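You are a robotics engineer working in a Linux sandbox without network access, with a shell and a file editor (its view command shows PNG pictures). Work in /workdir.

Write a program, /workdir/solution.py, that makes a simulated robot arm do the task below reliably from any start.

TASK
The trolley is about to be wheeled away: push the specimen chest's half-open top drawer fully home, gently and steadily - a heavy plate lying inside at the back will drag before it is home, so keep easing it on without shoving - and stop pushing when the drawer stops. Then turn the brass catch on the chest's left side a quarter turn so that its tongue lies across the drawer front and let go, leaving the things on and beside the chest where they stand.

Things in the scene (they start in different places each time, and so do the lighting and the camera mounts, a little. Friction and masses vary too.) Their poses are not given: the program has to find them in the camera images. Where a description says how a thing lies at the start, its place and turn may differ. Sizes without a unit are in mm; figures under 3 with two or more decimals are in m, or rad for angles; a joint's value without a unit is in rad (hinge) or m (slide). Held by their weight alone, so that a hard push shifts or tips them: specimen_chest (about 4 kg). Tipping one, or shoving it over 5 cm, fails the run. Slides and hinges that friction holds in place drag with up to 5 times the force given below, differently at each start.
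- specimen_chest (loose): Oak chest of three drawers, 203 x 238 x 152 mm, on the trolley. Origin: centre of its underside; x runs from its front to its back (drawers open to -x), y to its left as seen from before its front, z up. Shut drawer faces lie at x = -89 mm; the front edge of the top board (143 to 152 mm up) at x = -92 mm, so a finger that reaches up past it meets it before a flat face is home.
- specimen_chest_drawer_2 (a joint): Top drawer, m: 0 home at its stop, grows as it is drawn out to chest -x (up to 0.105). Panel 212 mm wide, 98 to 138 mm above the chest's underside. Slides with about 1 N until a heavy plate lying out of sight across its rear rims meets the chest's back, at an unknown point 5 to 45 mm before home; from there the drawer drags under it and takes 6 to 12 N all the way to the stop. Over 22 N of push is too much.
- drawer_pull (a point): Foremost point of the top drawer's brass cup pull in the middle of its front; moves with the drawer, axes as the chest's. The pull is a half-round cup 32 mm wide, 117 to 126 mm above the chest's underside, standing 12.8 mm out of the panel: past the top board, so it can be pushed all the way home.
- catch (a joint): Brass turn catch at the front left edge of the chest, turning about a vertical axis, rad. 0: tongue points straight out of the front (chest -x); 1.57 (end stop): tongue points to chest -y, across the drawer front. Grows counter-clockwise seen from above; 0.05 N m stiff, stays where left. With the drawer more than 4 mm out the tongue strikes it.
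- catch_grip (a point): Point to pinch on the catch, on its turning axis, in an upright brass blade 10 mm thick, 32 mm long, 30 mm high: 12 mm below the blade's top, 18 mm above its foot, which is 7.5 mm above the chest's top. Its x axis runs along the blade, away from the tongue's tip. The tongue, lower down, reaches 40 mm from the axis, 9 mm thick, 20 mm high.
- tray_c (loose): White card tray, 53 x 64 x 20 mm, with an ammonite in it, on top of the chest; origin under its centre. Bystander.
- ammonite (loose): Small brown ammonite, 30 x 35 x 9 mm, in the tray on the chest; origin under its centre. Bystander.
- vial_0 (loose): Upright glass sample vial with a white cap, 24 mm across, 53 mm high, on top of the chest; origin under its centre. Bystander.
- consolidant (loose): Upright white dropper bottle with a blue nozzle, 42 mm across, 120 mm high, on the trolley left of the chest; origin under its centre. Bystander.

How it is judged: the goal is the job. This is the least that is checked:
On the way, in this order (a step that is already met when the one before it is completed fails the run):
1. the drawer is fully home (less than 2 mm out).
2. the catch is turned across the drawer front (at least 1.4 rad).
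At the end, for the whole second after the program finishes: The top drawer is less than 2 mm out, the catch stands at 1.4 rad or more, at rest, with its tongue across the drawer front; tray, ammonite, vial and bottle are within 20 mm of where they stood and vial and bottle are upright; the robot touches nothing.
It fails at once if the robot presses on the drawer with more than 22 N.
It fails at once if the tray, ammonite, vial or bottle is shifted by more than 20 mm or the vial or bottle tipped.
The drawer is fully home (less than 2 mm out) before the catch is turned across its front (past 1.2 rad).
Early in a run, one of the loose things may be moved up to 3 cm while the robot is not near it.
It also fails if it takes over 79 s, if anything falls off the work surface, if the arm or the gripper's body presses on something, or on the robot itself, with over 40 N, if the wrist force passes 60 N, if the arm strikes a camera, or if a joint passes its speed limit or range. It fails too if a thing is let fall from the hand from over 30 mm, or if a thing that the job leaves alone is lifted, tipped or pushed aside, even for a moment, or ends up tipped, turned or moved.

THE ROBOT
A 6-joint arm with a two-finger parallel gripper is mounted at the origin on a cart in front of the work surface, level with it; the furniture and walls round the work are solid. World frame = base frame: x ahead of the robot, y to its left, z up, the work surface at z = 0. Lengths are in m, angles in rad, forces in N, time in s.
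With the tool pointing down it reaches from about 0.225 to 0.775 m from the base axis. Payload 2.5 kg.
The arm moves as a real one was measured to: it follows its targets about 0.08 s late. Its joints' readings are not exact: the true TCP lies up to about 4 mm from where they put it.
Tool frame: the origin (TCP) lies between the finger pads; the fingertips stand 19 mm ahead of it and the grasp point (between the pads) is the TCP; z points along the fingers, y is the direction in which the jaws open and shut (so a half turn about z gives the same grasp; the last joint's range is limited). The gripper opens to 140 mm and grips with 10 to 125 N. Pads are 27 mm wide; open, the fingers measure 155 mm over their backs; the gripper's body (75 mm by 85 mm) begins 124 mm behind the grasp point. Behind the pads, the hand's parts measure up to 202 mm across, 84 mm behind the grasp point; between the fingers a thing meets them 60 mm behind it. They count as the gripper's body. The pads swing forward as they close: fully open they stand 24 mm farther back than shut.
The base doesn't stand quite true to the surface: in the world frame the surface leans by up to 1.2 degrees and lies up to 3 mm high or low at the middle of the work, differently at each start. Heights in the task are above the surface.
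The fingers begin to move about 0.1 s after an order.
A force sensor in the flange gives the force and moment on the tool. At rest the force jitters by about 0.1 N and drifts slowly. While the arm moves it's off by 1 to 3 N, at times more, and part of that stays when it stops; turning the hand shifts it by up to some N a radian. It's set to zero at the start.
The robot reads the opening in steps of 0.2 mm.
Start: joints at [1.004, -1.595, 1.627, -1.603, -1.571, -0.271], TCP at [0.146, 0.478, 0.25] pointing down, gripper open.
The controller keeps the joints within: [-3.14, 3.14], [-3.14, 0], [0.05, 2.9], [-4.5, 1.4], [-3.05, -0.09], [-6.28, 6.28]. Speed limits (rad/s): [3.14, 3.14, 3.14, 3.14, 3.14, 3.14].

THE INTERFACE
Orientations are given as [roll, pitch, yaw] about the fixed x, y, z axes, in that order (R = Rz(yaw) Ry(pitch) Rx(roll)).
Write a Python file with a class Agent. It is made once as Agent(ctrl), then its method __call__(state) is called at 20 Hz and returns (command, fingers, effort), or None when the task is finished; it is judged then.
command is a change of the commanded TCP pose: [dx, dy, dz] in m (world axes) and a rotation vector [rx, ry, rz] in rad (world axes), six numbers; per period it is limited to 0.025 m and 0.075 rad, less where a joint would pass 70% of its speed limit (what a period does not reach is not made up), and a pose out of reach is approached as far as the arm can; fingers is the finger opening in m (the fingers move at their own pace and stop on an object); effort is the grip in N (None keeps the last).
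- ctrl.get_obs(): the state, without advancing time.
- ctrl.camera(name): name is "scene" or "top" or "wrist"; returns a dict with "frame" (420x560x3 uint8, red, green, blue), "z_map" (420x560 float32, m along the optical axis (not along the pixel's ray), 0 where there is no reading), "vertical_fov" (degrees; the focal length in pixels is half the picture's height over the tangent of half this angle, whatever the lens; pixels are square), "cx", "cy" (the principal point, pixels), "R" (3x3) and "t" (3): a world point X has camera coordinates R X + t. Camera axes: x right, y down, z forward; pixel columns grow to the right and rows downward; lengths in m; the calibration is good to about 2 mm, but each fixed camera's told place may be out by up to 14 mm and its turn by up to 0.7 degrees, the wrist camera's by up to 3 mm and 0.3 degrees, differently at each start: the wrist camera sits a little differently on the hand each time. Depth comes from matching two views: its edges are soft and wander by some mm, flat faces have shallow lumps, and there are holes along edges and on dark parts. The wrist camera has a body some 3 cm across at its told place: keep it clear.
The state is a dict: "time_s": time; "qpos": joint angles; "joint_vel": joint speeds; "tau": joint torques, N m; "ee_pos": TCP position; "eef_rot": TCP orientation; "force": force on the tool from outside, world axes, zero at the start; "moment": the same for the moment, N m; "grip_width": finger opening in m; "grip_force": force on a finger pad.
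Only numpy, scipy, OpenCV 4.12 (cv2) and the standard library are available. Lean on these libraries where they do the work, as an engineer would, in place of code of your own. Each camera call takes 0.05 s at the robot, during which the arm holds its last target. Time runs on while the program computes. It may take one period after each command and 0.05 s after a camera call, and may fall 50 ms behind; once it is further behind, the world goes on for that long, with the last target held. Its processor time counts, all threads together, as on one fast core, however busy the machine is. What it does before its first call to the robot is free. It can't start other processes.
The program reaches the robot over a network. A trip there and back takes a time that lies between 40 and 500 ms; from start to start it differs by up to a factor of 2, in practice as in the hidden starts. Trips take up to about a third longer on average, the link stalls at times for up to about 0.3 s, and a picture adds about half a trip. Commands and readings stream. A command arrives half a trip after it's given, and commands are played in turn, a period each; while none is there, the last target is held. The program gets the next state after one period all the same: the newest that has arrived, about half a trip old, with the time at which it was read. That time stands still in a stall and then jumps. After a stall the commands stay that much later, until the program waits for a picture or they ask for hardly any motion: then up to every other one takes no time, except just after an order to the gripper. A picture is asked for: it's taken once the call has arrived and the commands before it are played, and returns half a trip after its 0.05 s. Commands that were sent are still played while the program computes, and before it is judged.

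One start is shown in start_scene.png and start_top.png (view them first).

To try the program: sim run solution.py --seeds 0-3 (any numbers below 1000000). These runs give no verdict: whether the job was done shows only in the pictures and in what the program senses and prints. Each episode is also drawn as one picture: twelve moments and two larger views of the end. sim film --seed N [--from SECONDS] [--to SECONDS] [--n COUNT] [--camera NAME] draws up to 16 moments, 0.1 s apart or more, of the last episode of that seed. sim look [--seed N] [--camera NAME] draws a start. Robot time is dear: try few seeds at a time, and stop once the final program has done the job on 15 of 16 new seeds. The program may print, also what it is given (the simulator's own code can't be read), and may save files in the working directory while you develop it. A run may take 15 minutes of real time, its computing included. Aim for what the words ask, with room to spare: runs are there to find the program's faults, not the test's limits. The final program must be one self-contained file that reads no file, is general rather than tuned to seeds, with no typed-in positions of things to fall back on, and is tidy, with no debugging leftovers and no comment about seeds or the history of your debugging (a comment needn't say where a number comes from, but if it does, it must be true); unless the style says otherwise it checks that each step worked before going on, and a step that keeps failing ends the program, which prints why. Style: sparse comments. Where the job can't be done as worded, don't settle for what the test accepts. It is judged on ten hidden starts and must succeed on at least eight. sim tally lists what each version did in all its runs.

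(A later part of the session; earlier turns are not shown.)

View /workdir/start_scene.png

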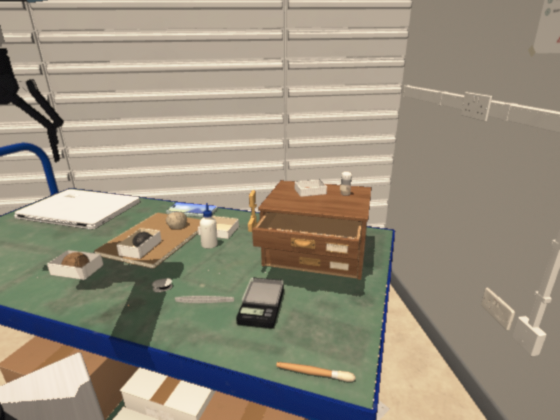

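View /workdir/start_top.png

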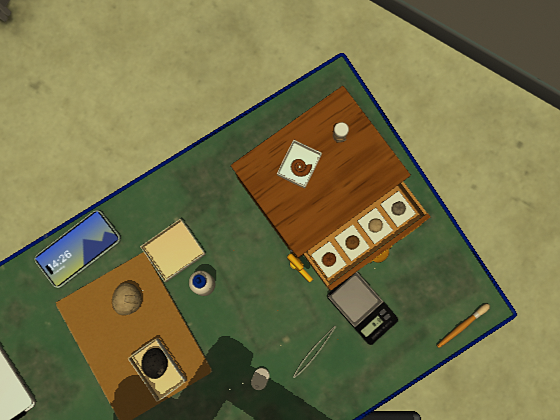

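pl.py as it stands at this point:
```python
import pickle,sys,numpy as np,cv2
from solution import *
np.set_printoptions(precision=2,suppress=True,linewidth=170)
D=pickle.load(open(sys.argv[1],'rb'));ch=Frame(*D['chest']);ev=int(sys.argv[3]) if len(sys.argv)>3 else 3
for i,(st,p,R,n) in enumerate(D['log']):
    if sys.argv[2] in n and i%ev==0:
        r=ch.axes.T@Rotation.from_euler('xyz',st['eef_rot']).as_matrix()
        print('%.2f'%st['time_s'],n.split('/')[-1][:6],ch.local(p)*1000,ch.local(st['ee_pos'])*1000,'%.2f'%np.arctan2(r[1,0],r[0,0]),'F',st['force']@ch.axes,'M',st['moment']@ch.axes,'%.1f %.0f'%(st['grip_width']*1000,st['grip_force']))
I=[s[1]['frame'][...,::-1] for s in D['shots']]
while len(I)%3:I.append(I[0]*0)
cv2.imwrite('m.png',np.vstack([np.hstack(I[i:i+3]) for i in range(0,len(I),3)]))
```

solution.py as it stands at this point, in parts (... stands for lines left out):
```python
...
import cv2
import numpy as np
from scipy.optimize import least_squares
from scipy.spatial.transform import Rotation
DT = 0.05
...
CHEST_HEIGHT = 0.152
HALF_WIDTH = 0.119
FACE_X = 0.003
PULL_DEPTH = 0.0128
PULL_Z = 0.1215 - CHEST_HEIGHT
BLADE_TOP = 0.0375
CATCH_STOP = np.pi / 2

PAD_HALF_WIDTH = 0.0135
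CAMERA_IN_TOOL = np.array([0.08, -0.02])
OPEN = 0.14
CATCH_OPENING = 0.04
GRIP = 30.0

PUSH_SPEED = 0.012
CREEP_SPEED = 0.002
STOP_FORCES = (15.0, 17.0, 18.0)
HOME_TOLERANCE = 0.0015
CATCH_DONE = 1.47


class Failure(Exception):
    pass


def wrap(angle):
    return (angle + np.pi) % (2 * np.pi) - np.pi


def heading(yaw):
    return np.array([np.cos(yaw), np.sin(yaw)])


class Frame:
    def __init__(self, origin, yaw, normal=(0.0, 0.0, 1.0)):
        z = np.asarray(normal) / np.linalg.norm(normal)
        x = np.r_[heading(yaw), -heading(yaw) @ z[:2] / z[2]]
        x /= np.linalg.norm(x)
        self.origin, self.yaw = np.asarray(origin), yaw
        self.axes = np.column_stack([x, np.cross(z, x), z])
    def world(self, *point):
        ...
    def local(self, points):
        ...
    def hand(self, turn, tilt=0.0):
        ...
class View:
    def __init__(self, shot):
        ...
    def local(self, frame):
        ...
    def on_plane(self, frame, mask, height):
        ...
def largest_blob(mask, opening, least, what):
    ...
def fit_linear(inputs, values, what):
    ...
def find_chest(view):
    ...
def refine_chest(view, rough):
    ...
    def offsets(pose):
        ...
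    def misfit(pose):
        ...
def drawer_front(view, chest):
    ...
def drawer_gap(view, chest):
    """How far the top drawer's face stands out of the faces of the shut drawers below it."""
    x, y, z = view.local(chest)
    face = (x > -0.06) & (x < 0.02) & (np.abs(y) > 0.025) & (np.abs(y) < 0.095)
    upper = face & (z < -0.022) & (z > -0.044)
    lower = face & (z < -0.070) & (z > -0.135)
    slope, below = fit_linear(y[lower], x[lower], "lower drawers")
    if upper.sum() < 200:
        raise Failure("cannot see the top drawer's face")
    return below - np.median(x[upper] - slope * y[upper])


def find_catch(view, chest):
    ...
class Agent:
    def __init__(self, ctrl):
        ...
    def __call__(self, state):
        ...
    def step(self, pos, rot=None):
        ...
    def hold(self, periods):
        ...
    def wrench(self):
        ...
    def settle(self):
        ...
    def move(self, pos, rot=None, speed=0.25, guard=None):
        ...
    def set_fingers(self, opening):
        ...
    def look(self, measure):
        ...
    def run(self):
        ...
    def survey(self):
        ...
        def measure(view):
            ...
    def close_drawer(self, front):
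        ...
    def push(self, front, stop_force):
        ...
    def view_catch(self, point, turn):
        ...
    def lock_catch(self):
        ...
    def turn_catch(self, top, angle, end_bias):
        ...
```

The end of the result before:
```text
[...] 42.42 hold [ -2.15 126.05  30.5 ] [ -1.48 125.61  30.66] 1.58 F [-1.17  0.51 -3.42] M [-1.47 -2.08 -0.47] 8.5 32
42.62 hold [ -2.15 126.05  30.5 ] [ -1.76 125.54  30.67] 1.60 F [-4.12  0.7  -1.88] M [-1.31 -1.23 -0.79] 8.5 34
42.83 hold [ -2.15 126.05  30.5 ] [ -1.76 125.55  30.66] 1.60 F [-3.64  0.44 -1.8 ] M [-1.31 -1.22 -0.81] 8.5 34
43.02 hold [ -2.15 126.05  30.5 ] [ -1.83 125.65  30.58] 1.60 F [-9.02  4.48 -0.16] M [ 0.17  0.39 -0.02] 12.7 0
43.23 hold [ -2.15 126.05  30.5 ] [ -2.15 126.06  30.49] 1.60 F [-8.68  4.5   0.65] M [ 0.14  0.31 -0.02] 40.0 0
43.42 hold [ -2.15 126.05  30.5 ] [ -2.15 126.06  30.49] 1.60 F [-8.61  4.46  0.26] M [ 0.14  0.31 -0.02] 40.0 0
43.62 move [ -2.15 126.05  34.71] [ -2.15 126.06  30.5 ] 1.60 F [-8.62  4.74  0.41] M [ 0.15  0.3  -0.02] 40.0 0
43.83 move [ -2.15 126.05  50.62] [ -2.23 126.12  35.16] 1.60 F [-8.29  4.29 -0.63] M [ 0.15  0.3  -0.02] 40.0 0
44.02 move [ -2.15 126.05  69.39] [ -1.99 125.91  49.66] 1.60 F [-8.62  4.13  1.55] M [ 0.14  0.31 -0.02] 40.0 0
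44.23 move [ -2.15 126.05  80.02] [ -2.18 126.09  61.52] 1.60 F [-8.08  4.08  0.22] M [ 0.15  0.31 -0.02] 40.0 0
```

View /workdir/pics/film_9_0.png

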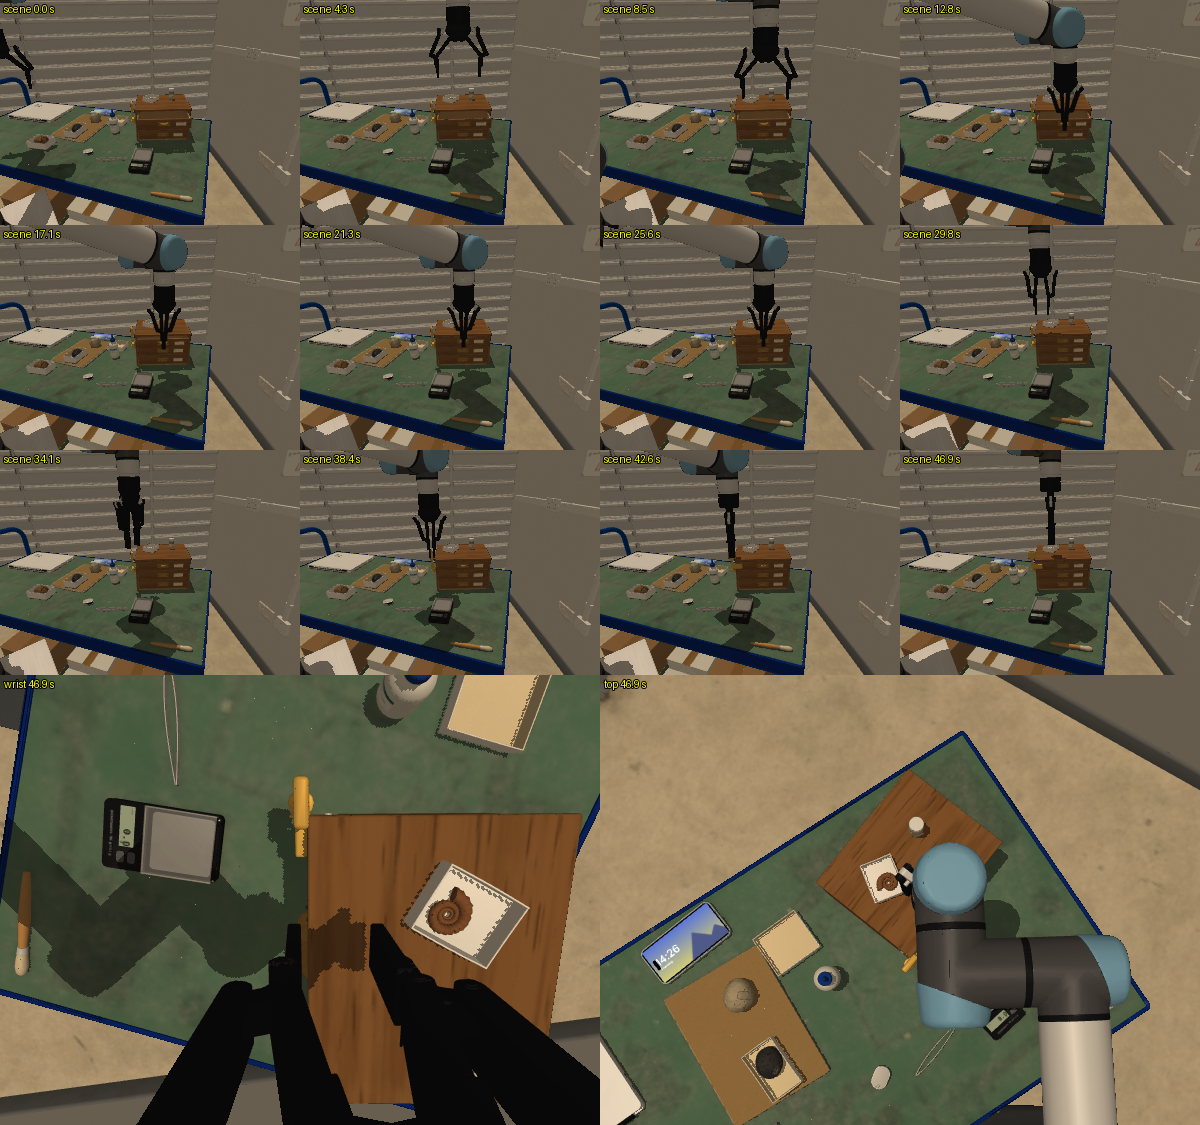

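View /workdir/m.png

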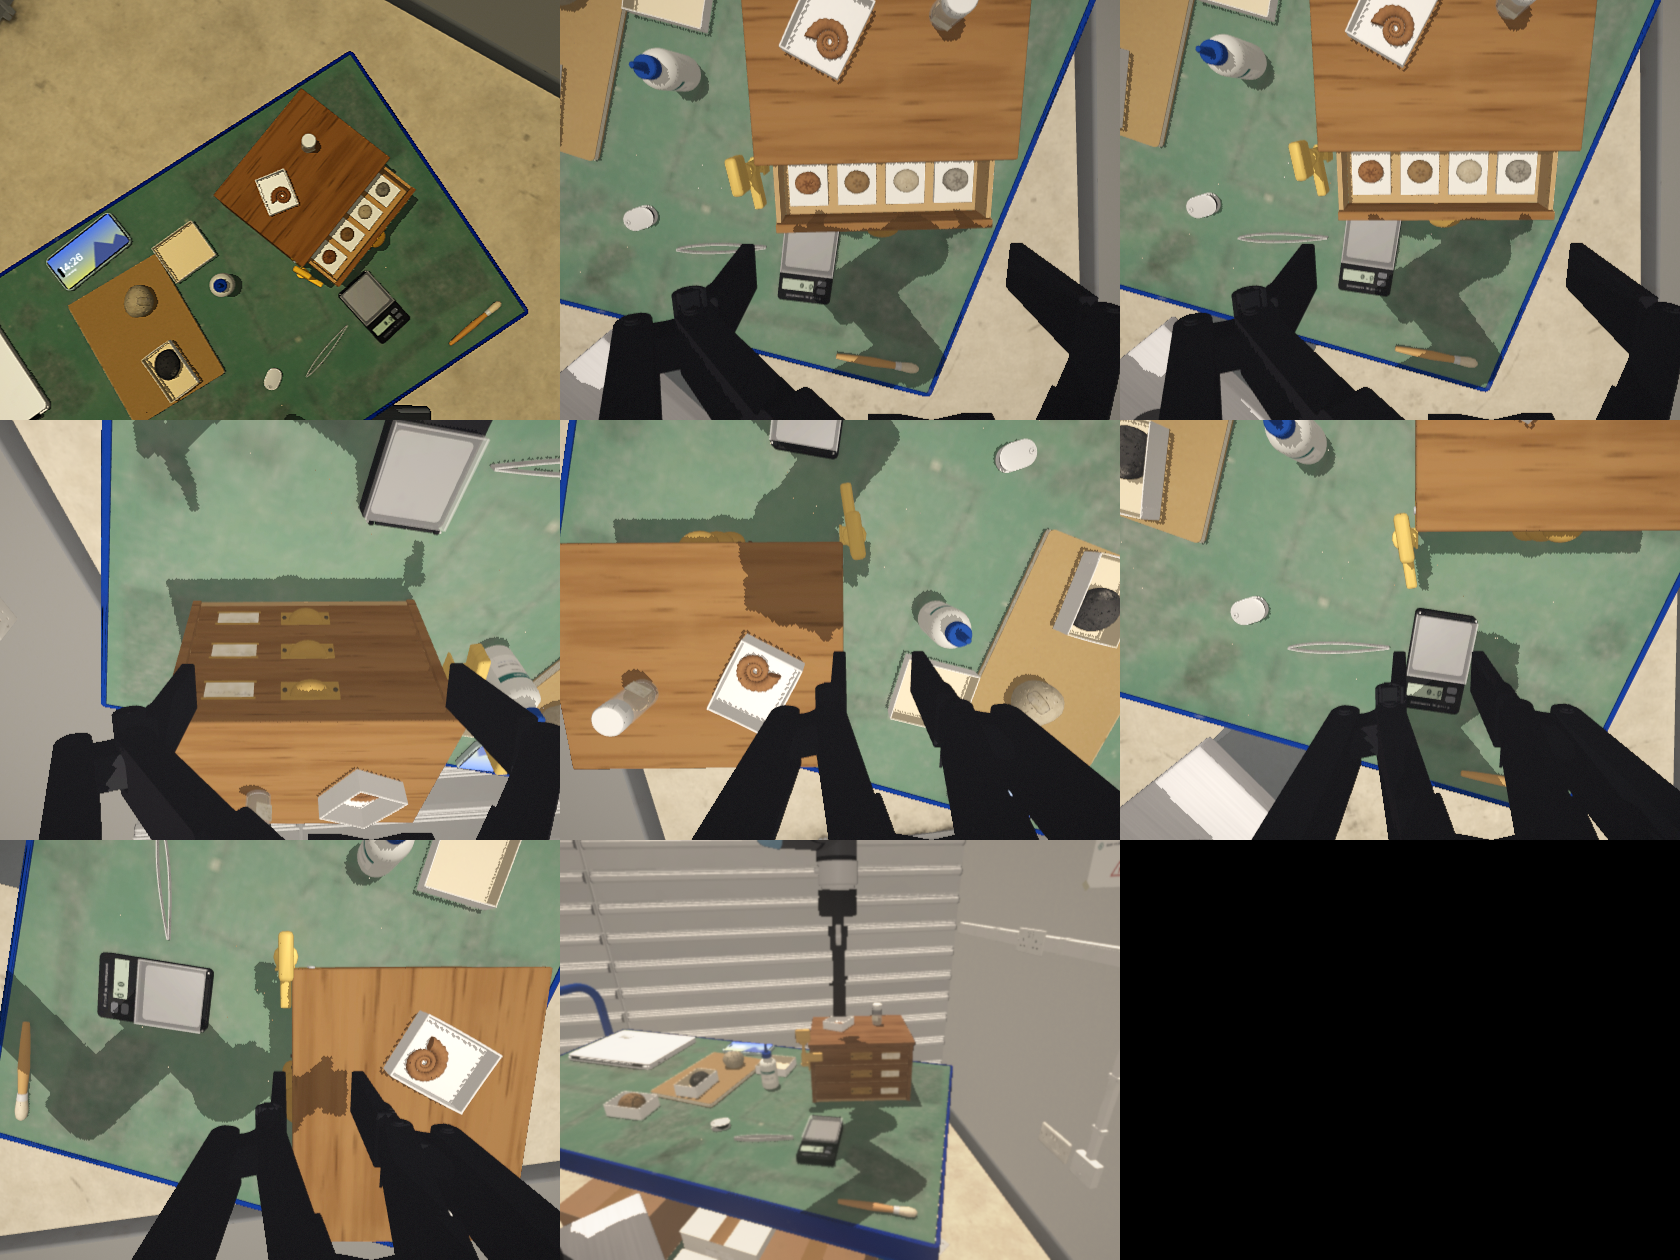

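```bash
cd /workdir; python3 - <<'E'
s=open('solution.py').read()
a=s.index("PAD_HALF_WIDTH =");b=s.index("class Failure")
s=s[:a]+'''PAD_HALF_WIDTH = 0.0135
SENSOR_TO_TCP = 0.315
CAMERA_IN_TOOL = np.array([0.08, -0.02])
OPEN = 0.14
CATCH_OPENING = 0.034
GRIP = 30.0

PUSH_SPEED = 0.010
TOUCH_SPEED = 0.006
CREEP_SPEED = 0.0015
TOUCH_FORCE = 0.5
LEAST_DRAG = 4.5
STOP_RISE = 1.5
MAX_PUSH = 17.5
HOME_WINDOW = 0.003
HOME_TOLERANCE = 0.0015

TURN_SPEED = 0.4
TURN_CREEP = 0.05
TORQUE_RISE = 0.12
MAX_TORQUE = 0.5
YIELD_GAIN = 0.0004  # m/s per N
CATCH_DONE = 1.47


'''+s[b:]
a=s.index("    # The job")
s=s[:a]+'''    def side_force(self, zero):
        """Force across the fingers, from the moment, which is steadier than the force reading."""
        return np.cross(self.chest.axes[:, 2], (self.wrench() - zero)[3:]) / SENSOR_TO_TCP

    # The job

    def run(self):
        self.chest = find_chest(View(self.ctrl.camera("top")))
        yield from self.move(self.pos + [0, 0, 0.04])
        opening = yield from self.survey()
        yield from self.close_drawer(opening)
        yield from self.lock_catch()
        print("Done: the drawer is home and the catch is across it.")

    def survey(self):
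        """Refine the chest's frame until two close views agree; returns how far the drawer is out."""
        def measure(view):
            chest = refine_chest(view, self.chest)
            return chest, FACE_X - drawer_front(view, chest)

        yield from self.move(self.chest.world(-0.05, 0.02, 0.14), self.chest.hand(0.0), speed=0.3)
        self.chest, _ = yield from self.look(measure)
        for _ in range(3):
            before = self.chest
            yield from self.move(before.world(-0.07, 0.02, 0.10), before.hand(0.0))
            self.chest, opening = yield from self.look(measure)
            if np.linalg.norm(self.chest.origin - before.origin) < 0.004:
                return opening
        raise Failure("the chest does not stand still")

    def close_drawer(self, opening):
        for turn in (0.0, np.pi, np.pi):
            yield from self.push(opening, turn)
            yield from self.move(self.chest.world(-0.07, 0, 0.04), self.chest.hand((turn + np.pi) / 2))
            yield from self.move(self.chest.world(-0.07, 0, 0.02), self.chest.hand(np.pi, 0.5))
            yield from self.set_fingers(OPEN)
            opening, self.chest = yield from self.look(lambda view: drawer_gap(view, self.chest))
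            print(f"Drawer seen {opening * 1000:.1f} mm out.")
            if opening < HOME_TOLERANCE:
                return
        raise Failure("the drawer does not go home")

    def push(self, opening, turn):
        """Ease the drawer in with the side of the shut fingers on its pull."""
        chest = self.chest
        home = FACE_X - PULL_DEPTH - PAD_HALF_WIDTH
        x, z = home - opening - 0.014, PULL_Z + 0.006
        self.fingers = 0.0
        yield from self.move(chest.world(x, 0, 0.04), chest.hand(turn))
        if (yield from self.set_fingers(0.0)) > 0.003:
            raise Failure("the fingers did not shut")
        yield from self.move(chest.world(x, 0, z), speed=0.08, guard=8.0)
        yield from self.settle()
        zero = yield from self.hold(5)

        trace, touched, speed = [(-1.0, 0.0)], False, 0.0
        while True:
            if not self.fresh:
                yield np.zeros(6)
                continue
            at = chest.local(self.state["ee_pos"])[0]
            force = -self.side_force(zero) @ chest.axes[:, 0]
            press = (self.wrench() - zero)[:3] @ chest.axes[:, 2]
            # The first touch ties the drawer's seen opening to the arm's own readings.
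            if not touched and force > TOUCH_FORCE and abs(at + opening - home) < 0.007:
                print("touch", at + opening - home, opening)
                touched, home = True, at + opening
            # The stop shows as a second rise in force, above the plate's steady drag.
            drag = max(f for place, f in trace if place < at - 0.0006)
            trace.append((at, force))
            stopped = at > home - HOME_WINDOW and drag > LEAST_DRAG and force > drag + STOP_RISE
            if stopped or at > home + HOME_WINDOW or np.hypot(force, press) > MAX_PUSH:
                break
            limit = np.interp(home - x, [HOME_WINDOW, 0.012], [CREEP_SPEED, PUSH_SPEED])
            speed = min(limit, PUSH_SPEED if touched else TOUCH_SPEED, speed + 0.002)
            x += speed * DT
            # Bearing down a little on the pull keeps the chest from sliding.
            z += 0.0001 * (press - np.clip(0.4 * force, 0.0, 4.0)) * DT
            yield self.step(chest.world(x, 0, z))
        print(f"Push ended at {force:.1f} N after a drag of {drag:.1f} N.", stopped, at - home)
        yield self.step(chest.world(x - 0.002, 0, z))
        yield from self.move(chest.world(x - 0.02, 0, z), speed=0.06)
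        yield from self.move(chest.world(x - 0.03, 0, 0.03))

    def view_catch(self, point, turn):
        """Measure the catch with the camera straight above it."""
        hand = self.chest.hand(turn)
        yield from self.move(point + hand.apply([*-CAMERA_IN_TOOL, -0.06]), hand)
        return (yield from self.look(lambda view: find_catch(view, self.chest)))

    def lock_catch(self):
        chest = self.chest
        yield from self.move(chest.world(-0.06, 0.02, 0.10), chest.hand(np.pi))
        self.fingers = CATCH_OPENING
        # Two views half a turn apart cancel the error in the camera's mounting.
        first, first_angle = yield from self.view_catch(chest.world(0, HALF_WIDTH, BLADE_TOP), np.pi)
        yield from self.move(first + [0, 0, 0.06], chest.hand(CATCH_STOP))
        yield from self.settle()
        end_zero = yield from self.hold(4)
        second, second_angle = yield from self.view_catch(first, 0.0)
        top, angle = (first + second) / 2, (first_angle + second_angle) / 2
        print("catch", chest.local(first), chest.local(second), first_angle, second_angle)
        for _ in range(3):
            top = yield from self.turn_catch(top, angle, end_zero)
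            _, angle = yield from self.view_catch(top, CATCH_STOP)
            print(f"Catch seen at {angle:.2f} rad.")
            if angle > CATCH_DONE:
                return
        raise Failure("the catch does not turn across the drawer")

    def turn_catch(self, top, start, end_zero):
        """Pinch the blade and turn it to its stop, giving way sideways; returns where its top was felt."""
        chest = self.chest
        up = chest.axes[:, 2]
        depth = 0.007
        yield from self.move(top + 0.04 * up, chest.hand(start))
        yield from self.move(top - depth * up, speed=0.06, guard=8.0)
        yield from self.settle()
        start_zero = yield from self.hold(5)

        def give_way(angle):
            share = np.interp(angle, [start, CATCH_STOP], [0.0, 1.0])
            zero = start_zero + share * (end_zero - start_zero)
            shift = YIELD_GAIN * self.side_force(zero) * DT if self.fresh else 0.0
            return self.step(self.pos + shift, chest.hand(angle))

        for opening in np.r_[np.linspace(CATCH_OPENING, 0.016, 4), np.linspace(0.016, 0.0, 20), np.zeros(12)]:
            self.fingers = opening
            yield give_way(start)
        held = 0.005 < self.state["grip_width"] < 0.014

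        angle, speed, torques = start, 0.0, []
        while held and angle < CATCH_STOP + 0.03:
            if self.fresh:
                torque = (start_zero - self.wrench())[3:] @ up
                torques.append(torque)
                at_stop = angle > CATCH_DONE and torque > np.median(torques) + TORQUE_RISE
                if at_stop or torque > MAX_TORQUE:
                    break
                limit = np.interp(CATCH_STOP - angle, [0.03, 0.2], [TURN_CREEP, TURN_SPEED])
                speed = min(limit, speed + 0.05)
                angle += speed * DT
            yield give_way(angle)
        print("turn", angle, np.median(torques), torques[-1], chest.local(self.pos))

        yield from self.set_fingers(CATCH_OPENING)
        if self.state["grip_width"] < CATCH_OPENING - 0.005:
            raise Failure("the fingers did not let go of the catch")
        top = self.pos + depth * up
        yield from self.move(top + 0.05 * up, speed=0.1)
        if not held:
            raise Failure("the fingers missed the catch's blade")
        return top
'''
s=s.replace('''    """How far the top drawer's face stands out of the faces of the shut drawers below it."""''','''    """How far the top drawer stands out of the shut ones below it, and the frame set to their faces."""''')
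s=s.replace("    return below - np.median(x[upper] - slope * y[upper])","""    gap = below - np.median(x[upper] - slope * y[upper])
    print("face", below, slope)
    return gap, Frame(chest.world(below - FACE_X, 0, 0), chest.yaw - slope, chest.axes[:, 2])""")
open('solution.py','w').write(s)
E
cat solution.py dbg.py > trial.py; sim run trial.py --seeds 0-3
```

```text
seed 0: ran (47.71 s)
  peaks (forces smoothed over 0.04 s; joint_speed as a share of its limit): {'wrist_N': 11.3, 'joint_speed': 0.45}
  printed:
    touch 0.0011710297818509907 0.07106682327550608
    Push ended at 10.0 N after a drag of 8.2 N. True 0.001287719084496524
    face 0.004937938669181544 0.0054421070155944605
    Drawer seen 0.5 mm out.
    catch [-0.00634994  0.1262312   0.0375    ] [-0.00960442  0.12678563  0.0375    ] 0.1531991318878081 0.1540444324809398
    turn 1.589547527274315 0.06230212712149581 0.2327497244455832 [-0.00720001  0.12605157  0.0305    ]
    Catch seen at 1.59 rad.
    Done: the drawer is home and the catch is across it.
    /workdir/d/r89_62.pkl
seed 1: ran (47.75 s)
  peaks (forces smoothed over 0.04 s; joint_speed as a share of its limit): {'wrist_N': 13.73, 'joint_speed': 0.65}
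  printed:
    touch 0.0004212628775734639 0.08355909952600021
    Push ended at 11.9 N after a drag of 10.2 N. True 0.0009524312331425089
    face 0.0042775271992692545 0.011869488197229112
    Drawer seen 0.5 mm out.
    catch [-0.00610551  0.12223073  0.0375    ] [-0.00850534  0.12685051  0.0375    ] 0.12471273913776093 0.19055089465504382
    turn 1.5925565599435056 0.12710394956240753 0.26751455365935767 [-0.00687967  0.12444951  0.0305    ]
    Catch seen at 1.61 rad.
    Done: the drawer is home and the catch is across it.
    /workdir/d/r12_58.pkl
seed 2: ran (49.33 s)
  peaks (forces smoothed over 0.04 s; joint_speed as a share of its limit): {'wrist_N': 12.29, 'joint_speed': 0.45}
  printed:
    touch 0.002854768866314722 0.08843637632313806
    Push ended at 10.4 N after a drag of 8.7 N. True -0.0001373502138690627
    face 0.007209993185990909 0.0006249382779089065
    Drawer seen 0.1 mm out.
    catch [-0.00751709  0.12771244  0.0375    ] [-0.01102089  0.12681196  0.0375    ] 0.009183834439317806 0.027312496137834152
    turn 1.5926347990336258 0.15183916616963938 0.28719589214521357 [-0.00877659  0.12734556  0.0305    ]
    Catch seen at 1.64 rad.
    Done: the drawer is home and the catch is across it.
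    /workdir/d/r97_63.pkl
seed 3: ran (45.7 s)
  peaks (forces smoothed over 0.04 s; joint_speed as a share of its limit): {'wrist_N': 14.36, 'joint_speed': 0.45}
  printed:
    touch 0.00046771847989289517 0.06544360508351409
    Push ended at 13.0 N after a drag of 11.5 N. True 0.00030194738187396333
    face 0.003028013032665721 0.007310380776810736
    Drawer seen 0.5 mm out.
    catch [-0.00767253  0.1254336   0.0375    ] [-0.00679557  0.12711637  0.0375    ] 0.16339336878933786 0.10189275815240739
    turn 1.5919232889983652 0.13862832469619804 0.26213192939588953 [-0.00675625  0.12627167  0.0305    ]
    Catch seen at 1.55 rad.
    Done: the drawer is home and the catch is across it.
    /workdir/d/r77_62.pkl
seed 0 drawn, picture: /workdir/pics/film_13_0.png
seed 1 drawn, picture: /workdir/pics/film_13_1.png
seed 2 drawn, picture: /workdir/pics/film_13_2.png
seed 3 drawn, picture: /workdir/pics/film_13_3.png
4 run
```

```bash
cd /workdir; python3 pl.py d/r77_62.pkl push 3 | tail -62; python3 pl.py d/r12_58.pkl turn_catch 4 | tail -48; python3 - <<'E'
import pickle,numpy as np
for f in('r12_58','r77_62','r97_63'):
  L=pickle.load(open(f'd/{f}.pkl','rb'))['log'];v=np.array([abs(l[0]['joint_vel']).max() for l in L]);i=v.argmax()
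  print(L[i][3],[(round(l[0]['time_s'],2),round(a,2)) for l,a in zip(L[i-6:i+5],v[i-6:i+5].tolist())],L[i][0]['joint_vel'].round(2))
  q=np.array([l[0]['qpos'] for l in L]);print(q.min(0).round(2),q.max(0).round(2))
E
```

View /workdir/pics/film_13_1.png

```text
11.88 push [-65.07  -0.48 -24.68] [-67.06  -0.61 -24.58] 0.01 F [-3.23 -0.74  1.29] M [ 0.07  0.85 -0.01] -0.0 1
12.03 push [-63.57  -0.46 -24.68] [-65.56  -0.6  -24.58] 0.01 F [-3.32 -0.65  1.28] M [0.07 0.85 0.  ] -0.0 1
12.18 push [-62.07  -0.45 -24.67] [-63.97  -0.6  -24.57] 0.01 F [-3.3  -0.72  1.63] M [ 0.04  0.84 -0.01] -0.0 1
12.33 push [-60.57  -0.44 -24.66] [-62.47  -0.6  -24.55] 0.01 F [-3.1  -1.2   1.46] M [ 0.04  0.85 -0.01] -0.0 1
12.48 push [-59.07  -0.43 -24.65] [-60.97  -0.59 -24.55] 0.01 F [-3.2  -0.78  1.44] M [ 0.04  0.85 -0.01] -0.0 1
12.63 push [-57.57  -0.42 -24.64] [-59.47  -0.58 -24.53] 0.01 F [-2.93 -0.83  1.32] M [ 0.03  0.85 -0.01] -0.0 1
12.78 push [-56.07  -0.41 -24.64] [-57.96  -0.58 -24.51] 0.01 F [-3.5  -0.68  1.59] M [ 0.01  0.85 -0.  ] -0.0 1
12.93 push [-54.57  -0.4  -24.63] [-56.47  -0.57 -24.51] 0.01 F [-2.8  -0.65  1.38] M [ 0.02  0.83 -0.01] -0.0 1
13.08 push [-53.07  -0.39 -24.62] [-55.01  -0.56 -24.49] 0.01 F [-2.81 -0.7   1.09] M [-0.    0.74 -0.  ] -0.0 1
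13.23 push [-51.57  -0.38 -24.61] [-53.8   -0.56 -24.49] 0.01 F [-3.48 -0.98  1.42] M [-0.01  0.85 -0.01] -0.0 1
13.38 push [-50.07  -0.37 -24.6 ] [-52.3   -0.55 -24.48] 0.01 F [-3.08 -1.31  1.54] M [-0.02  0.83 -0.01] -0.0 1
13.53 push [-48.57  -0.36 -24.6 ] [-50.8   -0.56 -24.46] 0.01 F [-3.03 -0.87  1.25] M [-0.03  0.83  0.  ] -0.0 1
13.68 push [-47.07  -0.34 -24.59] [-49.3   -0.55 -24.45] 0.01 F [-2.76 -1.18  1.86] M [-0.03  0.82 -0.02] -0.0 1
13.83 push [-45.57  -0.33 -24.57] [-47.8   -0.54 -24.45] 0.01 F [-2.8  -1.15  2.2 ] M [-0.06  0.84 -0.  ] -0.0 1
13.98 push [-44.07  -0.32 -24.56] [-46.3   -0.53 -24.43] 0.01 F [-3.2  -0.62  1.97] M [-0.05  0.82 -0.01] -0.0 1
14.13 push [-42.57  -0.31 -24.54] [-44.8   -0.52 -24.41] 0.01 F [-3.1  -0.49  1.76] M [-0.07  0.84 -0.01] -0.0 1
14.28 push [-41.07  -0.3  -24.53] [-43.3   -0.51 -24.4 ] 0.01 F [-2.88 -1.12  1.7 ] M [-0.08  0.84 -0.  ] -0.0 1
14.43 push [-39.57  -0.29 -24.52] [-41.8   -0.51 -24.38] 0.01 F [-2.71 -1.49  1.91] M [-0.08  0.84 -0.01] -0.0 1
14.58 push [-38.07  -0.28 -24.51] [-40.3   -0.5  -24.36] 0.01 F [-3.43 -0.94  1.88] M [-0.09  0.84 -0.01] -0.0 1
14.72 push [-36.57  -0.27 -24.5 ] [-38.88  -0.5  -24.35] 0.01 F [-3.55 -0.4   1.79] M [-0.1   0.85 -0.  ] -0.0 1
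14.88 push [-35.07  -0.26 -24.48] [-37.67  -0.54 -24.36] 0.01 F [-9.42  0.16  4.67] M [0.15 2.72 0.  ] -0.0 4
15.03 push [-33.62  -0.25 -24.46] [-36.63  -0.55 -24.35] 0.01 F [-11.55   0.37   5.07] M [0.32 3.31 0.02] -0.0 5
15.18 push [-32.36  -0.24 -24.44] [-35.09  -0.55 -24.34] 0.01 F [-10.94  -0.02   5.75] M [0.3  3.34 0.02] -0.0 5
15.33 push [-31.27  -0.23 -24.41] [-33.77  -0.54 -24.31] 0.01 F [-10.98  -0.09   5.47] M [0.3  3.36 0.02] -0.0 5
15.48 push [-30.32  -0.22 -24.39] [-32.63  -0.54 -24.29] 0.01 F [-11.03  -0.37   5.26] M [0.29 3.39 0.01] -0.0 5
15.63 push [-29.5   -0.22 -24.37] [-31.65  -0.54 -24.28] 0.01 F [-10.82  -0.49   5.74] M [0.26 3.4  0.01] -0.0 5
15.78 push [-28.8   -0.21 -24.34] [-30.84  -0.53 -24.27] 0.01 F [-10.49  -0.77   5.37] M [0.25 3.42 0.01] -0.0 5
15.93 push [-28.19  -0.21 -24.32] [-30.07  -0.53 -24.24] 0.01 F [-11.13  -0.74   5.92] M [0.24 3.45 0.02] -0.0 5
16.08 push [-27.66  -0.2  -24.3 ] [-29.44  -0.52 -24.24] 0.01 F [-11.09  -0.67   4.84] M [0.23 3.49 0.  ] -0.0 5
16.23 push [-27.2   -0.2  -24.28] [-28.92  -0.52 -24.23] 0.01 F [-11.37  -0.75   5.37] M [0.21 3.47 0.01] -0.0 5
16.38 push [-26.8   -0.2  -24.26] [-28.41  -0.52 -24.21] 0.01 F [-11.35  -0.85   5.17] M [0.21 3.5  0.01] -0.0 5
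16.53 push [-26.46  -0.19 -24.24] [-28.01  -0.52 -24.21] 0.01 F [-11.54  -0.59   5.08] M [0.2  3.52 0.02] -0.0 5
16.68 push [-26.17  -0.19 -24.22] [-27.66  -0.52 -24.19] 0.01 F [-11.7   -0.65   4.8 ] M [0.18 3.53 0.01] -0.0 5
16.83 push [-25.91  -0.19 -24.21] [-27.36  -0.51 -24.19] 0.01 F [-11.73  -0.41   4.64] M [0.19 3.55 0.01] -0.0 5
16.98 push [-25.68  -0.19 -24.2 ] [-27.11  -0.51 -24.18] 0.01 F [-11.66  -0.42   4.69] M [0.18 3.56 0.01] -0.0 5
17.12 push [-25.46  -0.19 -24.19] [-26.87  -0.51 -24.18] 0.01 F [-11.82  -0.64   4.77] M [0.16 3.56 0.02] -0.0 5
17.28 push [-25.23  -0.18 -24.18] [-26.64  -0.51 -24.18] 0.01 F [-11.63  -0.54   4.45] M [0.17 3.56 0.01] -0.0 5
17.43 push [-25.01  -0.18 -24.17] [-26.44  -0.51 -24.16] 0.01 F [-11.73  -0.19   4.9 ] M [0.16 3.56 0.01] -0.0 5
17.58 push [-24.78  -0.18 -24.16] [-26.2   -0.51 -24.16] 0.01 F [-11.54  -0.3    4.55] M [0.15 3.58 0.01] -0.0 5
17.73 push [-24.56  -0.18 -24.15] [-25.99  -0.51 -24.15] 0.01 F [-11.34  -0.26   4.5 ] M [0.15 3.57 0.01] -0.0 5
17.88 push [-24.33  -0.18 -24.14] [-25.76  -0.51 -24.15] 0.01 F [-11.2   -0.5    4.36] M [0.15 3.58 0.02] -0.0 5
18.03 push [-24.11  -0.18 -24.13] [-25.54  -0.5  -24.15] 0.01 F [-11.46  -0.5    4.77] M [0.15 3.59 0.01] -0.0 5
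18.18 push [-23.88  -0.17 -24.12] [-25.33  -0.5  -24.14] 0.01 F [-11.16  -0.68   4.54] M [0.13 3.59 0.01] -0.0 5
18.33 push [-23.66  -0.17 -24.11] [-25.11  -0.5  -24.14] 0.01 F [-11.09  -0.75   4.76] M [0.12 3.6  0.01] -0.0 5
18.48 push [-23.43  -0.17 -24.1 ] [-24.89  -0.5  -24.14] 0.01 F [-11.36  -1.07   4.27] M [ 0.12  3.62 -0.  ] -0.0 5
18.63 push [-23.21  -0.17 -24.09] [-24.67  -0.5  -24.13] 0.01 F [-11.37  -1.27   4.25] M [0.11 3.63 0.01] -0.0 5
18.78 push [-22.98  -0.17 -24.09] [-24.44  -0.5  -24.12] 0.01 F [-11.28  -1.14   4.07] M [0.1  3.61 0.  ] -0.0 5
18.93 push [-22.76  -0.17 -24.09] [-24.23  -0.49 -24.12] 0.01 F [-11.18  -0.85   4.33] M [0.09 3.63 0.  ] -0.0 5
19.08 push [-22.53  -0.16 -24.08] [-24.    -0.49 -24.12] 0.01 F [-11.47  -1.05   4.3 ] M [0.1  3.64 0.01] -0.0 5
19.23 push [-22.31  -0.16 -24.08] [-23.78  -0.5  -24.11] 0.01 F [-11.72  -0.75   4.08] M [0.09 3.64 0.01] -0.0 6
19.38 push [-22.08  -0.16 -24.07] [-23.55  -0.49 -24.11] 0.01 F [-11.73  -1.03   4.37] M [0.1  3.66 0.01] -0.0 6
19.53 push [-21.86  -0.16 -24.06] [-23.33  -0.48 -24.11] 0.01 F [-11.81  -1.04   4.49] M [0.09 3.66 0.01] -0.0 6
19.68 push [-21.63  -0.16 -24.06] [-23.11  -0.48 -24.11] 0.01 F [-11.54  -1.03   4.58] M [ 0.09  3.66 -0.  ] -0.0 6
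19.83 push [-21.41  -0.16 -24.05] [-22.89  -0.49 -24.09] 0.01 F [-11.58  -1.2    4.29] M [0.09 3.67 0.02] -0.0 6
19.98 push [-21.18  -0.15 -24.04] [-22.67  -0.49 -24.1 ] 0.01 F [-11.39  -0.67   4.51] M [0.09 3.67 0.01] -0.0 6
20.13 push [-23.03  -0.17 -24.04] [-22.56  -0.49 -24.11] 0.01 F [-12.93  -0.56   5.09] M [0.16 4.15 0.02] -0.0 6
20.28 move [-26.74  -0.2  -24.04] [-22.82  -0.55 -24.07] 0.01 F [-8.07 -1.3   2.95] M [-0.06  2.6  -0.01] -0.0 4
20.43 move [-34.81  -0.25 -24.04] [-24.95  -0.2  -24.07] 0.01 F [-0.18 -0.73 -0.72] M [ 0.03  0.   -0.01] 0.0 0
20.58 move [-40.59  -0.3  -24.04] [-31.87  -0.23 -24.06] 0.01 F [ 0.31 -1.15 -0.44] M [ 0.02  0.02 -0.  ] 0.0 0
20.73 move [-42.5   -0.31 -16.12] [-38.97  -0.29 -24.03] 0.01 F [-1.4  -0.38 -0.25] M [ 0.02  0.09 -0.01] 0.0 0
20.88 move [-47.95  -0.35  13.32] [-41.78  -0.09 -21.3 ] 0.01 F [ 0.43 -1.   -2.28] M [ 0.01  0.02 -0.01] 0.0 0
21.02 move [-51.03  -0.37  30.  ] [-45.72  -0.21   0.41] 0.01 F [-0.52 -0.14 -1.47] M [ 0.02  0.02 -0.  ] 0.0 0
35.87 move [ -7.31 124.54  55.48] [ -7.27 124.53  66.3 ] 0.16 F [-5.2   0.73  0.48] M [ 0.01 -0.01 -0.  ] 34.0 0
36.07 move [ -7.31 124.54  43.99] [ -7.28 124.52  55.18] 0.16 F [-4.96  0.47  0.09] M [ 0.02 -0.01  0.  ] 34.0 0
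36.27 move [ -7.31 124.54  34.99] [ -7.32 124.54  43.32] 0.16 F [-5.32  0.32  0.2 ] M [ 0.01 -0.02 -0.01] 34.0 0
36.47 move [ -7.31 124.54  30.69] [ -7.33 124.53  34.87] 0.16 F [-5.5  -0.43  0.37] M [ 0.   -0.   -0.01] 34.0 0
36.67 hold [ -7.31 124.54  30.5 ] [ -7.35 124.54  30.71] 0.16 F [-4.94 -0.16  0.1 ] M [-0.01 -0.01 -0.01] 34.0 0
36.87 hold [ -7.31 124.54  30.5 ] [ -7.3  124.54  30.48] 0.16 F [-4.68 -0.34  0.29] M [-0.   -0.01 -0.01] 34.0 0
37.07 turn_c [ -7.3  124.54  30.5 ] [ -7.31 124.54  30.5 ] 0.16 F [-4.83 -0.05  0.29] M [ 0.01 -0.01 -0.02] 34.0 0
37.27 turn_c [ -7.3  124.54  30.5 ] [ -7.31 124.55  30.5 ] 0.16 F [-4.93 -0.09  0.23] M [ 0. -0. -0.] 23.2 0
37.47 turn_c [ -7.3  124.54  30.5 ] [ -7.3  124.55  30.5 ] 0.16 F [-5.16 -0.38  0.31] M [ 0.01 -0.01 -0.01] 14.5 0
37.67 turn_c [ -7.31 124.56  30.5 ] [ -7.31 124.55  30.49] 0.16 F [-5.02  0.44  0.38] M [ 0.27  0.03 -0.03] 11.0 0
37.88 turn_c [ -7.36 124.73  30.5 ] [ -7.34 124.87  30.62] 0.16 F [-5.94  1.55  1.2 ] M [ 0.57  0.26 -0.15] 8.7 29
38.08 turn_c [ -7.41 124.85  30.5 ] [ -7.37 124.95  30.61] 0.16 F [-5.39  1.33  1.64] M [ 0.42  0.16 -0.11] 8.7 29
38.27 turn_c [ -7.44 124.93  30.5 ] [ -7.39 124.99  30.61] 0.16 F [-4.73  0.79  1.46] M [ 0.27  0.08 -0.12] 8.7 29
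38.48 turn_c [ -7.45 124.98  30.5 ] [ -7.4  125.01  30.62] 0.16 F [-4.63  0.27  1.32] M [ 0.16  0.02 -0.11] 8.7 29
38.67 turn_c [ -7.46 125.01  30.5 ] [ -7.4  125.03  30.62] 0.16 F [-4.75  0.37  1.24] M [ 0.09  0.01 -0.11] 8.7 29
38.88 turn_c [ -7.46 125.02  30.5 ] [ -7.4  125.04  30.62] 0.16 F [-4.66 -0.18  1.52] M [ 0.05  0.02 -0.13] 8.7 29
39.08 turn_c [ -7.47 125.03  30.5 ] [ -7.4  125.04  30.61] 0.18 F [-4.94  0.35  1.54] M [ 0.02 -0.01 -0.14] 8.7 29
39.27 turn_c [ -7.47 125.03  30.5 ] [ -7.4  125.01  30.61] 0.23 F [-4.97 -0.03  1.22] M [-0.04 -0.01 -0.14] 8.7 29
39.47 turn_c [ -7.46 125.01  30.5 ] [ -7.39 124.98  30.62] 0.31 F [-4.58  0.36  1.16] M [-0.1  -0.05 -0.13] 8.7 29
39.67 turn_c [ -7.45 124.97  30.5 ] [ -7.38 124.93  30.62] 0.39 F [-3.57 -0.24  1.17] M [-0.16 -0.08 -0.13] 8.7 29
39.85 turn_c [ -7.43 124.92  30.5 ] [ -7.35 124.86  30.62] 0.46 F [-4.07 -0.78  0.91] M [-0.2  -0.08 -0.13] 8.7 29
40.08 turn_c [ -7.41 124.87  30.5 ] [ -7.33 124.82  30.62] 0.53 F [-3.22 -1.34  0.96] M [-0.25 -0.12 -0.13] 8.7 29
40.27 turn_c [ -7.38 124.81  30.5 ] [ -7.3  124.77  30.62] 0.61 F [-2.25 -1.05  0.82] M [-0.21 -0.12 -0.13] 8.7 29
40.48 turn_c [ -7.35 124.76  30.5 ] [ -7.28 124.73  30.62] 0.69 F [-2.03 -0.93  1.15] M [-0.17 -0.14 -0.14] 8.7 29
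40.67 turn_c [ -7.32 124.72  30.5 ] [ -7.25 124.69  30.62] 0.77 F [-1.59 -0.95  0.89] M [-0.15 -0.15 -0.13] 8.7 29
40.87 turn_c [ -7.29 124.68  30.5 ] [ -7.22 124.66  30.61] 0.85 F [-0.78 -0.46  1.35] M [-0.13 -0.15 -0.13] 8.7 29
41.07 turn_c [ -7.26 124.65  30.5 ] [ -7.19 124.62  30.62] 0.93 F [-0.    0.11  1.45] M [-0.12 -0.17 -0.14] 8.7 29
41.27 turn_c [ -7.22 124.61  30.5 ] [ -7.15 124.59  30.62] 1.01 F [0.42 0.03 1.65] M [-0.11 -0.18 -0.13] 8.7 29
41.48 turn_c [ -7.18 124.58  30.5 ] [ -7.11 124.57  30.62] 1.09 F [-0.53 -0.18  2.22] M [-0.09 -0.19 -0.12] 8.7 29
41.67 turn_c [ -7.14 124.56  30.5 ] [ -7.08 124.54  30.62] 1.17 F [0.21 0.83 0.81] M [-0.08 -0.2  -0.13] 8.7 29
41.87 turn_c [ -7.1  124.53  30.5 ] [ -7.04 124.52  30.61] 1.25 F [ 0.9  -0.21  1.19] M [-0.09 -0.2  -0.14] 8.7 29
42.07 turn_c [ -7.06 124.51  30.5 ] [ -6.99 124.5   30.63] 1.33 F [1.22 0.78 1.13] M [-0.05 -0.21 -0.14] 8.7 29
42.27 turn_c [ -7.01 124.5   30.5 ] [ -6.95 124.49  30.61] 1.40 F [1.53 1.24 1.39] M [-0.05 -0.2  -0.13] 8.7 29
42.48 turn_c [ -6.98 124.49  30.5 ] [ -6.91 124.48  30.62] 1.46 F [2.37 1.36 0.88] M [-0.03 -0.18 -0.14] 8.7 29
42.67 turn_c [ -6.95 124.47  30.5 ] [ -6.89 124.48  30.62] 1.50 F [1.46 2.01 0.96] M [-0.02 -0.14 -0.15] 8.7 29
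42.87 turn_c [ -6.93 124.47  30.5 ] [ -6.87 124.47  30.62] 1.52 F [1.04 1.4  0.25] M [-0.01 -0.11 -0.14] 8.7 29
43.08 turn_c [ -6.91 124.46  30.5 ] [ -6.85 124.47  30.62] 1.54 F [1.36 1.62 1.  ] M [-0.   -0.09 -0.14] 8.7 29
43.27 turn_c [ -6.9  124.46  30.5 ] [ -6.84 124.47  30.62] 1.55 F [1.42 2.31 1.17] M [ 0.01 -0.08 -0.14] 8.7 29
43.48 turn_c [ -6.9  124.45  30.5 ] [ -6.84 124.46  30.62] 1.56 F [1.87 2.41 1.37] M [ 0.01 -0.08 -0.16] 8.7 29
43.67 turn_c [ -6.89 124.45  30.5 ] [ -6.83 124.46  30.62] 1.57 F [2.02 2.12 0.78] M [ 0.   -0.07 -0.16] 8.7 29
43.88 turn_c [ -6.88 124.45  30.5 ] [ -6.82 124.47  30.61] 1.58 F [2.05 1.67 1.19] M [ 0.02 -0.08 -0.17] 8.7 29
44.07 hold [ -6.88 124.45  30.5 ] [ -6.82 124.46  30.62] 1.59 F [1.83 2.02 1.4 ] M [ 0.05 -0.04 -0.35] 8.7 29
44.27 hold [ -6.88 124.45  30.5 ] [ -6.89 124.45  30.49] 1.59 F [2.09 1.74 0.07] M [ 0.02 -0.04 -0.02] 24.8 0
44.48 move [ -6.88 124.45  30.93] [ -6.88 124.45  30.49] 1.59 F [2.17 1.81 0.03] M [ 0.01 -0.04 -0.03] 34.0 0
44.67 move [ -6.88 124.45  40.68] [ -6.95 124.45  31.22] 1.59 F [ 2.3   1.62 -0.93] M [ 0.01 -0.05 -0.02] 34.0 0
44.88 move [ -6.88 124.45  59.  ] [ -6.96 124.45  41.15] 1.59 F [ 2.24  0.86 -0.31] M [ 0.02 -0.05 -0.03] 34.0 0
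45.08 move [ -6.88 124.45  77.32] [ -6.87 124.46  59.49] 1.59 F [ 1.15  2.05 -0.37] M [ 0.01 -0.04 -0.02] 34.0 0
45.27 move [ -6.88 124.45  87.07] [ -6.81 124.46  77.57] 1.59 F [2.39 2.47 0.8 ] M [ 0.02 -0.04 -0.02] 34.0 0
lock_catch/move [(28.18, 0.28), (28.22, 0.63), (28.27, 1.16), (28.32, 1.48), (28.37, 1.78), (28.43, 1.99), (28.47, 2.05), (28.52, 2.02), (28.57, 1.83), (28.62, 1.57), (28.68, 1.22)] [ 0.31  0.75 -1.68  2.05 -0.32  0.27]
[-0.16 -1.81  0.99 -2.45 -1.65 -3.4 ] [ 1.   -1.08  2.23 -1.46 -1.44  0.01]
close_drawer/move [(23.88, 1.23), (23.93, 1.28), (23.98, 1.32), (24.03, 1.36), (24.08, 1.38), (24.13, 1.4), (24.18, 1.41), (24.23, 1.41), (24.28, 1.4), (24.33, 1.38), (24.38, 1.35)] [-0.26 -0.17  0.35 -0.36  0.43 -1.41]
[-0.42 -1.72  1.29 -2.22 -1.57 -4.29] [ 1.   -1.28  2.04 -1.48 -1.1  -0.27]
close_drawer/move [(26.43, 1.23), (26.48, 1.28), (26.53, 1.32), (26.58, 1.36), (26.63, 1.38), (26.68, 1.4), (26.73, 1.42), (26.78, 1.42), (26.83, 1.41), (26.88, 1.39), (26.93, 1.37)] [-0.26 -0.14  0.32 -0.3   0.45 -1.42]
[-0.35 -1.67  1.23 -2.14 -1.57 -4.43] [ 1.   -1.24  1.92 -1.47 -1.08 -0.27]
```

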